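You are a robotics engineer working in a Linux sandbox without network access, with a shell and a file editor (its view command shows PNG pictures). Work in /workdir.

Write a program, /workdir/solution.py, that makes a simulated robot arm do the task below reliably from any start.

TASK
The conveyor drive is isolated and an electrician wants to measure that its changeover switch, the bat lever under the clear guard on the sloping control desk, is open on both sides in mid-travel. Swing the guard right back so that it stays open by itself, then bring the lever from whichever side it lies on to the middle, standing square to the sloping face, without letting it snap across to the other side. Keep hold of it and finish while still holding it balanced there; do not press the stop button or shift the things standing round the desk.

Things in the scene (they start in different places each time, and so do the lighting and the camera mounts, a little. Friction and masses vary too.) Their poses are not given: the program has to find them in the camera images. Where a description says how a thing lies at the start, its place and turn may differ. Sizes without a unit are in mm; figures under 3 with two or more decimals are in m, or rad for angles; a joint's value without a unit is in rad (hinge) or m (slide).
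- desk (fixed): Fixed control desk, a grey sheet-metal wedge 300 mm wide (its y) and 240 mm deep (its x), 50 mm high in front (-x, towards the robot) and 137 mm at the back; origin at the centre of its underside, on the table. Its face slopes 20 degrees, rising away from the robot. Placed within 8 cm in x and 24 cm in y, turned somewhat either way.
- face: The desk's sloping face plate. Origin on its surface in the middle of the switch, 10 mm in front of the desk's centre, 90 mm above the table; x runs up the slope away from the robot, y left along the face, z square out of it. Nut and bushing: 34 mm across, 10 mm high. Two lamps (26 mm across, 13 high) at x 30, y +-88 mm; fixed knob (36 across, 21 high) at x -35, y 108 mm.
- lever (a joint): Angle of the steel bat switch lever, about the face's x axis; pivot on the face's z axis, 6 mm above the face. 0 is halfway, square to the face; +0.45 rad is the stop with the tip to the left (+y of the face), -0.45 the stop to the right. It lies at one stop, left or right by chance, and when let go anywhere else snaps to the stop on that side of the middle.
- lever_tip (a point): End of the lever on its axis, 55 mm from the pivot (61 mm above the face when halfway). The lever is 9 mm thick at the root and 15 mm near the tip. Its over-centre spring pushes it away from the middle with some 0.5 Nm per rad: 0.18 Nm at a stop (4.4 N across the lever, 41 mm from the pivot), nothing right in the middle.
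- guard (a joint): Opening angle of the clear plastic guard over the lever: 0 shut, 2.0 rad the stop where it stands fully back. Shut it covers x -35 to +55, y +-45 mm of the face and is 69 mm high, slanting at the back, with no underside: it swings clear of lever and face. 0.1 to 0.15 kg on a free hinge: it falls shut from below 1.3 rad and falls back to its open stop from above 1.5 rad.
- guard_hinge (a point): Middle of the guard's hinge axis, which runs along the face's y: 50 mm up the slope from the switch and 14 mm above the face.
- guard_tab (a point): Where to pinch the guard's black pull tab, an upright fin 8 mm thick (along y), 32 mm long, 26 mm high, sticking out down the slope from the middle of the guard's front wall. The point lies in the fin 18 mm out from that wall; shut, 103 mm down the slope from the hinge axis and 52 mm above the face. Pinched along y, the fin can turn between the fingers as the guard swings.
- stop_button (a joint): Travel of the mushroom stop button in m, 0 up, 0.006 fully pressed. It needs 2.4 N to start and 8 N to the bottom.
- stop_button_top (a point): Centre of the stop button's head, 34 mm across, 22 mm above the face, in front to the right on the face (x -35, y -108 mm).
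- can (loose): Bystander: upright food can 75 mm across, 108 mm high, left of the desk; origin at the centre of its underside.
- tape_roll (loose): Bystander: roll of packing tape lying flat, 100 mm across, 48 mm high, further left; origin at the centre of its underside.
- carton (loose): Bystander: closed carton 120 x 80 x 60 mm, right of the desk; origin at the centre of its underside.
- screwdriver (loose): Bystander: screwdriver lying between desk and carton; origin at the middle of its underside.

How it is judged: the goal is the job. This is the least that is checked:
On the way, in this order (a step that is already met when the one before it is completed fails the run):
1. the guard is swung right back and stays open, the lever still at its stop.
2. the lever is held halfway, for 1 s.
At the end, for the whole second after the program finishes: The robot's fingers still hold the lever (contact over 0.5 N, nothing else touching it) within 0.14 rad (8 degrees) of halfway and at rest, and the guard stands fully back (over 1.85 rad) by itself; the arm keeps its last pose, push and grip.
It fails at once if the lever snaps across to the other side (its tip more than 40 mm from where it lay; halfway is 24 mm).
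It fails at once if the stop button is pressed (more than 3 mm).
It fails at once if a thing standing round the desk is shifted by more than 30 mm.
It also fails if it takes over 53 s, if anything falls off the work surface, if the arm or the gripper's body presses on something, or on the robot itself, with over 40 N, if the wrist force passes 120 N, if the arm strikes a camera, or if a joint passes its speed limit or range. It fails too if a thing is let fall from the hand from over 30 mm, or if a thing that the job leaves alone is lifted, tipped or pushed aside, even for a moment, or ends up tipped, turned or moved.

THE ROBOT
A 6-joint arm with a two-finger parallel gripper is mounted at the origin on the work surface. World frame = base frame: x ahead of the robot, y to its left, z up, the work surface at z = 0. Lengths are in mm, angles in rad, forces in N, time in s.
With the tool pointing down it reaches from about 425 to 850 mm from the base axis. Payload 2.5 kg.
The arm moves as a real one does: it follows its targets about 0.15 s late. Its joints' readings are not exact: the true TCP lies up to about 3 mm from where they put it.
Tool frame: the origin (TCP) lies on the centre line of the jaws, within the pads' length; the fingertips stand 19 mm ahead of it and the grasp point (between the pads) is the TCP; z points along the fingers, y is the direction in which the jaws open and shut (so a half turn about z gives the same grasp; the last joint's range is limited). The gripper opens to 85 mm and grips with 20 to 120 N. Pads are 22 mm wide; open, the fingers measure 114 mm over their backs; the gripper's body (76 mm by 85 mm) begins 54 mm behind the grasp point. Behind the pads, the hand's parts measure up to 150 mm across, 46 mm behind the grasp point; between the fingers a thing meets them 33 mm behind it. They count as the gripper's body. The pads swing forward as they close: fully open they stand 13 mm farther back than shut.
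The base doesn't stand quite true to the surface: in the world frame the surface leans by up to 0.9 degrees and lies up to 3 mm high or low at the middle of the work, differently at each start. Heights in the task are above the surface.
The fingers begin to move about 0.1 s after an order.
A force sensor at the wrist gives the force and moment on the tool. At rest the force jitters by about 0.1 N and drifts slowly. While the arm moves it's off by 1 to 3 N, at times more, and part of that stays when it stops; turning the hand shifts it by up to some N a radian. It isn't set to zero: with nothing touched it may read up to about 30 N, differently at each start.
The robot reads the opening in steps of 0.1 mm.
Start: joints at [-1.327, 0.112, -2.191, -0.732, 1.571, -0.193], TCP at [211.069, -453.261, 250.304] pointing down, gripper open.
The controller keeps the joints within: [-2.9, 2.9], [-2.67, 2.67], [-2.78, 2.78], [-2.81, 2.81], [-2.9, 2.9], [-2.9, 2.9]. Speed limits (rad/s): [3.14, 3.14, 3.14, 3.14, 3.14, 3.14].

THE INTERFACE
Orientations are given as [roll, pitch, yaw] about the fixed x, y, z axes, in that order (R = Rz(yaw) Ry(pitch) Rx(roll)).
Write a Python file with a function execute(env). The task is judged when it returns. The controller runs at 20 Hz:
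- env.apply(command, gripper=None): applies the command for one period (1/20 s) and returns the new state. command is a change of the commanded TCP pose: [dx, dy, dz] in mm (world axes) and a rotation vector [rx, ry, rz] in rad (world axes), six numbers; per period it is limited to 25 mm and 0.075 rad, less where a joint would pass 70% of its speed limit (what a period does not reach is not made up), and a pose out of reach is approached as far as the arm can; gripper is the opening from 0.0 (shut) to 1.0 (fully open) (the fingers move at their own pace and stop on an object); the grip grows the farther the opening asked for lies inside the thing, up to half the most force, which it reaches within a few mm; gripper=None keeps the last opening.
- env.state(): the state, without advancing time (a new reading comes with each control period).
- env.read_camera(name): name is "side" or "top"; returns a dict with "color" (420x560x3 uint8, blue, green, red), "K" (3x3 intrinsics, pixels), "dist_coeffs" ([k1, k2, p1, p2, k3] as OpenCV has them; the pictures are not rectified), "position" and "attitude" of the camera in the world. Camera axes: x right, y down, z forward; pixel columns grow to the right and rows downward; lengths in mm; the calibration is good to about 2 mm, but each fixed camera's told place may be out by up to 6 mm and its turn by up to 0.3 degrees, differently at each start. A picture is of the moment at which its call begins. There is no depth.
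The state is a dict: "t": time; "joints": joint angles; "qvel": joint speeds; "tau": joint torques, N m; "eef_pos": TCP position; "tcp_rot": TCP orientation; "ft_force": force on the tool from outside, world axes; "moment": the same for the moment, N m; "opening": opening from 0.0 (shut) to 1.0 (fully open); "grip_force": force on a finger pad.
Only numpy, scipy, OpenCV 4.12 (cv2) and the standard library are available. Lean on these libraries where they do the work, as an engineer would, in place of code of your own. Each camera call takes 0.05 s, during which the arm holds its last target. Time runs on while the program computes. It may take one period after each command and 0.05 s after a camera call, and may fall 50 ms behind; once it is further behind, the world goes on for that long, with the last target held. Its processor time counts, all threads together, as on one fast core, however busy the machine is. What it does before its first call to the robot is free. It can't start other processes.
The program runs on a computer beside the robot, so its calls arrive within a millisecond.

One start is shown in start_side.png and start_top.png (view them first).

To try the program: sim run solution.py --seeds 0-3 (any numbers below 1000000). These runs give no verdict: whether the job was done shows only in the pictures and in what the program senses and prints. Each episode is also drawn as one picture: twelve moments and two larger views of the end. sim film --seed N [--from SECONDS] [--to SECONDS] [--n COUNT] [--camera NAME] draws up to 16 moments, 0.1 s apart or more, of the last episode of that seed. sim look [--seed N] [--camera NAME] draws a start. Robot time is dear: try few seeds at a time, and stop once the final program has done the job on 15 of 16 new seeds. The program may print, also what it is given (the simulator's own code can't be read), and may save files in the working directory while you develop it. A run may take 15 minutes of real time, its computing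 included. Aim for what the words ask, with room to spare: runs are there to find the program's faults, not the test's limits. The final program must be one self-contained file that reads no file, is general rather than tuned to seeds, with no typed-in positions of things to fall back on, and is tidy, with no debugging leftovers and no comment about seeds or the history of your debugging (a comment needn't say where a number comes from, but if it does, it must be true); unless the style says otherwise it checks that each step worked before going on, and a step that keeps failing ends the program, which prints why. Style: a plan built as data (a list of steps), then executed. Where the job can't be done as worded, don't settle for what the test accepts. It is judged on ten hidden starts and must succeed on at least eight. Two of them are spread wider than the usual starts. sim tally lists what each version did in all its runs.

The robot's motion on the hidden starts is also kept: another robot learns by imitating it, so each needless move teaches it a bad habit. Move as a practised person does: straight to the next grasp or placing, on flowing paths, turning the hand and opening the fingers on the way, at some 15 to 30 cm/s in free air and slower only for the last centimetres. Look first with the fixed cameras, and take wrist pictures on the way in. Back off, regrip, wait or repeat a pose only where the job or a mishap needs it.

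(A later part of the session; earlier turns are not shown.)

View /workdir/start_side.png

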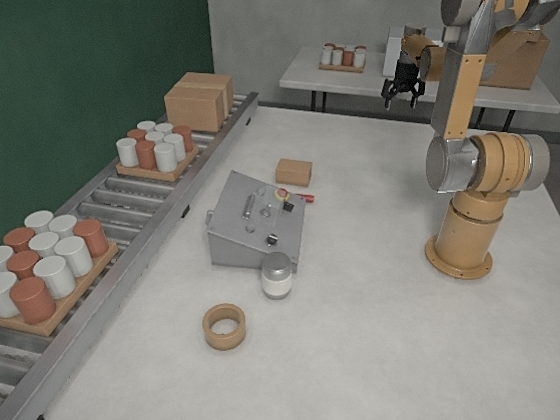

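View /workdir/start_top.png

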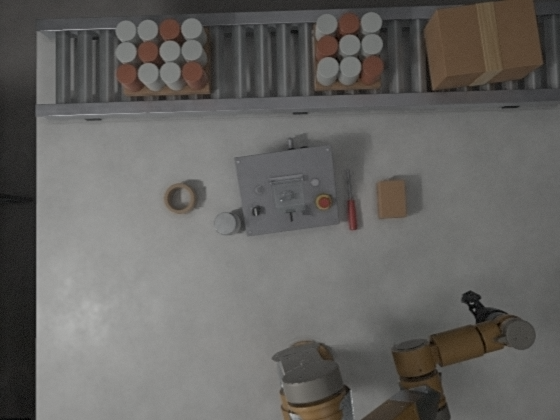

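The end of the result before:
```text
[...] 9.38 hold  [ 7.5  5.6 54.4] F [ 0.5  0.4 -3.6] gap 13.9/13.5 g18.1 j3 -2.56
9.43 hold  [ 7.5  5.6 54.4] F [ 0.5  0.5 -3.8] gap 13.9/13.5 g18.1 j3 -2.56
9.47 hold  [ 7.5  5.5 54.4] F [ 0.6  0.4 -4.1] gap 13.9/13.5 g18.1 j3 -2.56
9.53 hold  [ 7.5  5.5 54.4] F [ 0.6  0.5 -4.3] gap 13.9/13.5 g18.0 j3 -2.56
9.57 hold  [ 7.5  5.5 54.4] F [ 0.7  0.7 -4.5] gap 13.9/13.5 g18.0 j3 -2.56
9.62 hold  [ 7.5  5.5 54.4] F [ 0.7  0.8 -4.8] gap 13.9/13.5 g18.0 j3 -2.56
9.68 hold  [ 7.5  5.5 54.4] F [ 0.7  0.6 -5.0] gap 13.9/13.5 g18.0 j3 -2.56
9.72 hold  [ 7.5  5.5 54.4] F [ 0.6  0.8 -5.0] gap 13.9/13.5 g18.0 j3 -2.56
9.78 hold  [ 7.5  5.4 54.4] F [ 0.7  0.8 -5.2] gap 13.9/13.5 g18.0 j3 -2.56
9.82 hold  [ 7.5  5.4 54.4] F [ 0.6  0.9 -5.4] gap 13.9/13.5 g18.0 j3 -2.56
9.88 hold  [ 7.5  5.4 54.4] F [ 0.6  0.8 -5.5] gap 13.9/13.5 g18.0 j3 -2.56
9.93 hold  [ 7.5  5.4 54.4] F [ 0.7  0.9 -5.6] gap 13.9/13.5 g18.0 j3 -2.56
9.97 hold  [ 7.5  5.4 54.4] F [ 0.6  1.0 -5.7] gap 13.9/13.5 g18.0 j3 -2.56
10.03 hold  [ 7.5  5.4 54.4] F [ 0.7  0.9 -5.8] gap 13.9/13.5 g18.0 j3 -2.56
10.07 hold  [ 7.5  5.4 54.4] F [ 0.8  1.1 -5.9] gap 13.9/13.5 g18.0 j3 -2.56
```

```bash
cd /workdir; python3 - <<'E'
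import pickle,numpy as np
np.set_printoptions(suppress=True,precision=2,linewidth=170,floatmode='fixed')
L=pickle.load(open('logs/500_-1.pkl','rb'))[0]
for s in L[:140:2]: print('%.2f'%s['t'],s['step'][:5],s['eef_pos'].round(),'%.0f'%(20*np.linalg.norm(s['c'][:3])),s['qvel'],s['joints'])
E
```

```text
0.23 reach [ 210.00 -449.00  244.00] 35 [ 0.00  0.00 -0.00  0.00  0.00  0.00] [-1.33  0.12 -2.20 -0.73  1.57 -0.19]
0.33 reach [ 210.00 -449.00  244.00] 105 [ 0.03 -0.07 -0.04 -0.00 -0.00  0.06] [-1.33  0.11 -2.20 -0.73  1.57 -0.19]
0.42 reach [ 213.00 -444.00  247.00] 176 [ 0.13 -0.20 -0.17 -0.03 -0.00  0.11] [-1.32  0.10 -2.21 -0.73  1.57 -0.18]
0.53 reach [ 219.00 -433.00  249.00] 248 [ 0.23 -0.32 -0.30 -0.01 -0.00  0.14] [-1.30  0.08 -2.23 -0.73  1.57 -0.17]
0.62 reach [ 228.00 -414.00  250.00] 283 [ 0.34 -0.42 -0.41  0.00 -0.00  0.13] [-1.27  0.04 -2.27 -0.73  1.57 -0.16]
0.72 reach [ 238.00 -391.00  251.00] 284 [ 0.41 -0.47 -0.43  0.04 -0.00  0.08] [-1.23 -0.01 -2.31 -0.73  1.57 -0.15]
0.82 reach [ 249.00 -365.00  251.00] 287 [ 0.46 -0.46 -0.41  0.07  0.01  0.02] [-1.19 -0.05 -2.35 -0.72  1.57 -0.14]
0.93 reach [ 261.00 -339.00  251.00] 285 [ 0.51 -0.44 -0.37  0.08  0.01 -0.00] [-1.14 -0.10 -2.39 -0.72  1.57 -0.14]
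1.02 reach [ 272.00 -313.00  251.00] 284 [ 0.55 -0.41 -0.32  0.09  0.00 -0.07] [-1.09 -0.14 -2.43 -0.71  1.57 -0.15]
1.12 reach [ 283.00 -287.00  251.00] 283 [ 0.59 -0.36 -0.28  0.08  0.00 -0.10] [-1.03 -0.18 -2.46 -0.70  1.57 -0.16]
1.23 reach [ 295.00 -261.00  251.00] 282 [ 0.63 -0.30 -0.23  0.07  0.00 -0.11] [-0.97 -0.21 -2.48 -0.69  1.57 -0.17]
1.32 reach [ 306.00 -235.00  250.00] 282 [ 0.66 -0.23 -0.19  0.03  0.00 -0.09] [-0.91 -0.24 -2.50 -0.69  1.57 -0.18]
1.43 reach [ 318.00 -210.00  249.00] 282 [ 0.70 -0.14 -0.14 -0.00 -0.00 -0.07] [-0.84 -0.26 -2.52 -0.69  1.57 -0.18]
1.52 reach [ 329.00 -184.00  247.00] 281 [ 0.72 -0.05 -0.12 -0.05 -0.00 -0.03] [-0.77 -0.27 -2.53 -0.69  1.57 -0.19]
1.62 reach [ 340.00 -158.00  245.00] 280 [ 0.74  0.02 -0.08 -0.14 -0.00  0.00] [-0.69 -0.27 -2.54 -0.70  1.57 -0.19]
1.73 reach [ 352.00 -133.00  244.00] 281 [ 0.76  0.16 -0.04 -0.22  0.00  0.08] [-0.62 -0.26 -2.55 -0.72  1.57 -0.19]
1.82 reach [ 363.00 -107.00  240.00] 281 [ 0.75  0.28 -0.01 -0.31 -0.00  0.15] [-0.54 -0.24 -2.55 -0.74  1.57 -0.17]
1.93 reach [374.00 -82.00 235.00] 281 [ 0.74  0.41  0.01 -0.41 -0.00  0.22] [-0.47 -0.20 -2.55 -0.78  1.57 -0.16]
2.02 reach [385.00 -57.00 228.00] 281 [ 0.71  0.55  0.00 -0.53  0.00  0.30] [-0.40 -0.15 -2.55 -0.82  1.57 -0.13]
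2.12 reach [396.00 -33.00 219.00] 280 [ 0.66  0.72  0.02 -0.72 -0.01  0.36] [-0.33 -0.09 -2.55 -0.89  1.57 -0.10]
2.23 reach [407.00 -12.00 206.00] 234 [ 0.55  0.95 -0.01 -1.01  0.00  0.38] [-0.27 -0.01 -2.55 -0.97  1.57 -0.06]
2.33 reach [415.00   5.00 187.00] 163 [ 0.32  1.01 -0.12 -1.07 -0.00  0.27] [-0.22  0.09 -2.55 -1.08  1.57 -0.03]
2.42 reach [417.00  13.00 168.00] 112 [ 0.14  0.83 -0.12 -0.92 -0.01  0.13] [-0.20  0.19 -2.57 -1.18  1.57 -0.01]
2.52 reach [418.00  16.00 154.00] 75 [ 0.05  0.61 -0.09 -0.71 -0.00  0.06] [-0.19  0.26 -2.58 -1.26  1.57  0.00]
2.62 reach [419.00  17.00 144.00] 50 [ 0.01  0.43 -0.06 -0.51 -0.00  0.02] [-0.19  0.31 -2.58 -1.32  1.57  0.01]
2.73 reach [419.00  17.00 137.00] 34 [ 0.00  0.30 -0.04 -0.35 -0.00  0.01] [-0.19  0.35 -2.59 -1.36  1.57  0.01]
2.83 reach [419.00  17.00 133.00] 18 [ 0.00  0.20 -0.03 -0.25 -0.00  0.00] [-0.19  0.37 -2.59 -1.39  1.57  0.01]
2.92 pinch [419.00  17.00 130.00] 0 [-0.01  0.10 -0.02 -0.11 -0.00  0.00] [-0.19  0.39 -2.60 -1.41  1.57  0.01]
3.02 pinch [419.00  17.00 129.00] 0 [-0.01  0.02 -0.00 -0.03 -0.00  0.00] [-0.19  0.39 -2.60 -1.42  1.57  0.01]
3.12 pinch [419.00  16.00 129.00] 0 [-0.01  0.01 -0.00 -0.01  0.00 -0.00] [-0.19  0.39 -2.60 -1.42  1.57  0.01]
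3.23 pinch [419.00  16.00 129.00] 0 [-0.00  0.01 -0.00 -0.00 -0.00 -0.00] [-0.19  0.39 -2.60 -1.42  1.57  0.01]
3.33 pinch [419.00  16.00 129.00] 0 [-0.00  0.00 -0.00 -0.00  0.00 -0.00] [-0.19  0.39 -2.60 -1.42  1.57  0.01]
3.42 pinch [419.00  17.00 129.00] 0 [ 0.00 -0.00 -0.00 -0.00  0.01  0.00] [-0.19  0.39 -2.60 -1.42  1.57  0.01]
3.52 pinch [419.00  19.00 129.00] 50 [ 0.03  0.00  0.00 -0.01 -0.03  0.03] [-0.19  0.39 -2.60 -1.42  1.58  0.01]
3.62 pinch [420.00  21.00 129.00] 0 [ 0.04  0.01  0.01  0.00 -0.08  0.04] [-0.18  0.39 -2.60 -1.42  1.58  0.02]
3.73 swing [420.00  21.00 129.00] 29 [ 0.01  0.00  0.00  0.00 -0.02  0.02] [-0.18  0.40 -2.60 -1.42  1.57  0.02]
3.83 swing [420.00  21.00 129.00] 86 [ 0.00 -0.13  0.03  0.20 -0.00  0.01] [-0.18  0.39 -2.59 -1.41  1.57  0.02]
3.92 swing [420.00  21.00 134.00] 144 [ 0.00 -0.41  0.07  0.49 -0.00  0.00] [-0.18  0.36 -2.59 -1.38  1.57  0.02]
4.03 swing [421.00  21.00 144.00] 173 [ 0.00 -0.63  0.18  0.84 -0.01  0.00] [-0.18  0.31 -2.58 -1.31  1.57  0.02]
4.12 swing [424.00  20.00 158.00] 173 [-0.00 -0.65  0.30  0.97 -0.01  0.00] [-0.18  0.25 -2.55 -1.22  1.57  0.02]
4.22 swing [429.00  19.00 173.00] 173 [-0.00 -0.51  0.40  0.92 -0.01 -0.00] [-0.18  0.19 -2.52 -1.12  1.57  0.02]
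4.33 swing [437.00  17.00 188.00] 173 [-0.00 -0.34  0.48  0.82 -0.01 -0.00] [-0.18  0.14 -2.47 -1.04  1.57  0.02]
4.42 swing [447.00  15.00 201.00] 173 [-0.00 -0.17  0.53  0.70 -0.01 -0.00] [-0.18  0.12 -2.42 -0.96  1.57  0.02]
4.53 swing [459.00  12.00 213.00] 173 [-0.00 -0.02  0.57  0.58 -0.01 -0.01] [-0.18  0.11 -2.37 -0.90  1.57  0.02]
4.62 swing [473.00  10.00 223.00] 173 [-0.01  0.10  0.58  0.48 -0.00 -0.01] [-0.18  0.11 -2.31 -0.84  1.57  0.02]
4.72 swing [488.00   7.00 231.00] 173 [-0.01  0.22  0.59  0.36  0.00 -0.01] [-0.18  0.13 -2.25 -0.80  1.57  0.02]
4.83 swing [504.00   3.00 237.00] 173 [-0.01  0.31  0.59  0.27  0.00 -0.01] [-0.18  0.16 -2.19 -0.77  1.57  0.02]
4.92 swing [521.00  -0.00 240.00] 173 [-0.01  0.38  0.57  0.18  0.00 -0.01] [-0.18  0.19 -2.13 -0.75  1.57  0.02]
5.03 swing [538.00  -3.00 240.00] 143 [-0.01  0.43  0.55  0.11  0.00 -0.00] [-0.18  0.23 -2.08 -0.74  1.57  0.02]
5.12 swing [554.00  -7.00 238.00] 80 [-0.00  0.39  0.43  0.04  0.00 -0.00] [-0.18  0.27 -2.03 -0.73  1.57  0.02]
5.22 swing [565.00  -9.00 235.00] 45 [-0.00  0.25  0.26  0.01  0.00 -0.01] [-0.18  0.31 -2.00 -0.73  1.57  0.02]
5.33 swing [572.00 -10.00 233.00] 25 [-0.00  0.15  0.15  0.01  0.01 -0.00] [-0.18  0.33 -1.97 -0.73  1.57  0.02]
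5.42 swing [576.00 -11.00 232.00] 23 [-0.00  0.09  0.09  0.00  0.00 -0.00] [-0.18  0.34 -1.96 -0.72  1.57  0.02]
5.53 swing [578.00 -11.00 231.00] 23 [-0.00  0.07  0.07  0.00  0.00 -0.00] [-0.18  0.35 -1.96 -0.72  1.57  0.02]
5.62 swing [580.00 -12.00 230.00] 23 [-0.00  0.07  0.07  0.00  0.00 -0.00] [-0.18  0.35 -1.95 -0.72  1.57  0.02]
5.72 swing [583.00 -12.00 229.00] 23 [-0.00  0.07  0.06 -0.02  0.00 -0.00] [-0.19  0.36 -1.94 -0.72  1.57  0.02]
5.83 swing [584.00 -12.00 228.00] 23 [ 0.02  0.02  0.02  0.01 -0.04 -0.00] [-0.18  0.37 -1.94 -0.73  1.57  0.02]
5.92 relea [585.00 -13.00 227.00] 0 [ 0.00  0.04  0.03 -0.02 -0.01  0.01] [-0.18  0.37 -1.93 -0.73  1.57  0.02]
6.03 strad [590.00 -13.00 229.00] 35 [ 0.02  0.03  0.06 -0.02  0.01 -0.00] [-0.19  0.37 -1.93 -0.73  1.57  0.02]
6.12 strad [589.00 -13.00 229.00] 105 [-0.01 -0.06 -0.06  0.00 -0.00 -0.00] [-0.19  0.37 -1.93 -0.73  1.57  0.02]
6.22 strad [583.00 -12.00 232.00] 175 [-0.00 -0.30 -0.29 -0.00 -0.00  0.00] [-0.19  0.35 -1.94 -0.73  1.57  0.02]
6.33 strad [571.00 -10.00 236.00] 245 [ 0.01 -0.46 -0.63 -0.35  0.00 -0.00] [-0.19  0.32 -1.99 -0.75  1.57  0.02]
6.42 strad [553.00  -6.00 241.00] 280 [ 0.01 -0.54 -1.08 -0.90  0.00 -0.00] [-0.19  0.27 -2.07 -0.81  1.57  0.02]
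6.53 strad [528.00  -1.00 240.00] 280 [ 0.02 -0.42 -1.38 -1.46 -0.01  0.01] [-0.18  0.22 -2.20 -0.93  1.57  0.02]
6.62 strad [503.00   4.00 233.00] 279 [ 0.02 -0.04 -1.41 -1.94 -0.01  0.01] [-0.18  0.19 -2.34 -1.10  1.57  0.02]
6.72 strad [482.00   9.00 223.00] 279 [ 0.02  0.58 -1.05 -2.14 -0.00  0.01] [-0.18  0.21 -2.47 -1.30  1.57  0.02]
6.83 strad [473.00  10.00 206.00] 213 [ 0.00  1.30 -0.50 -2.17 -0.01  0.00] [-0.18  0.31 -2.55 -1.52  1.57  0.02]
6.92 strad [473.00  10.00 184.00] 145 [-0.00  1.36 -0.09 -1.59 -0.00  0.00] [-0.18  0.45 -2.57 -1.71  1.57  0.02]
7.03 strad [476.00   9.00 165.00] 99 [ 0.01  0.91  0.07 -0.88  0.00 -0.00] [-0.18  0.56 -2.57 -1.83  1.57  0.02]
7.12 strad [479.00   9.00 153.00] 67 [ 0.00  0.55  0.13 -0.46  0.00 -0.00] [-0.18  0.64 -2.56 -1.90  1.57  0.02]
```

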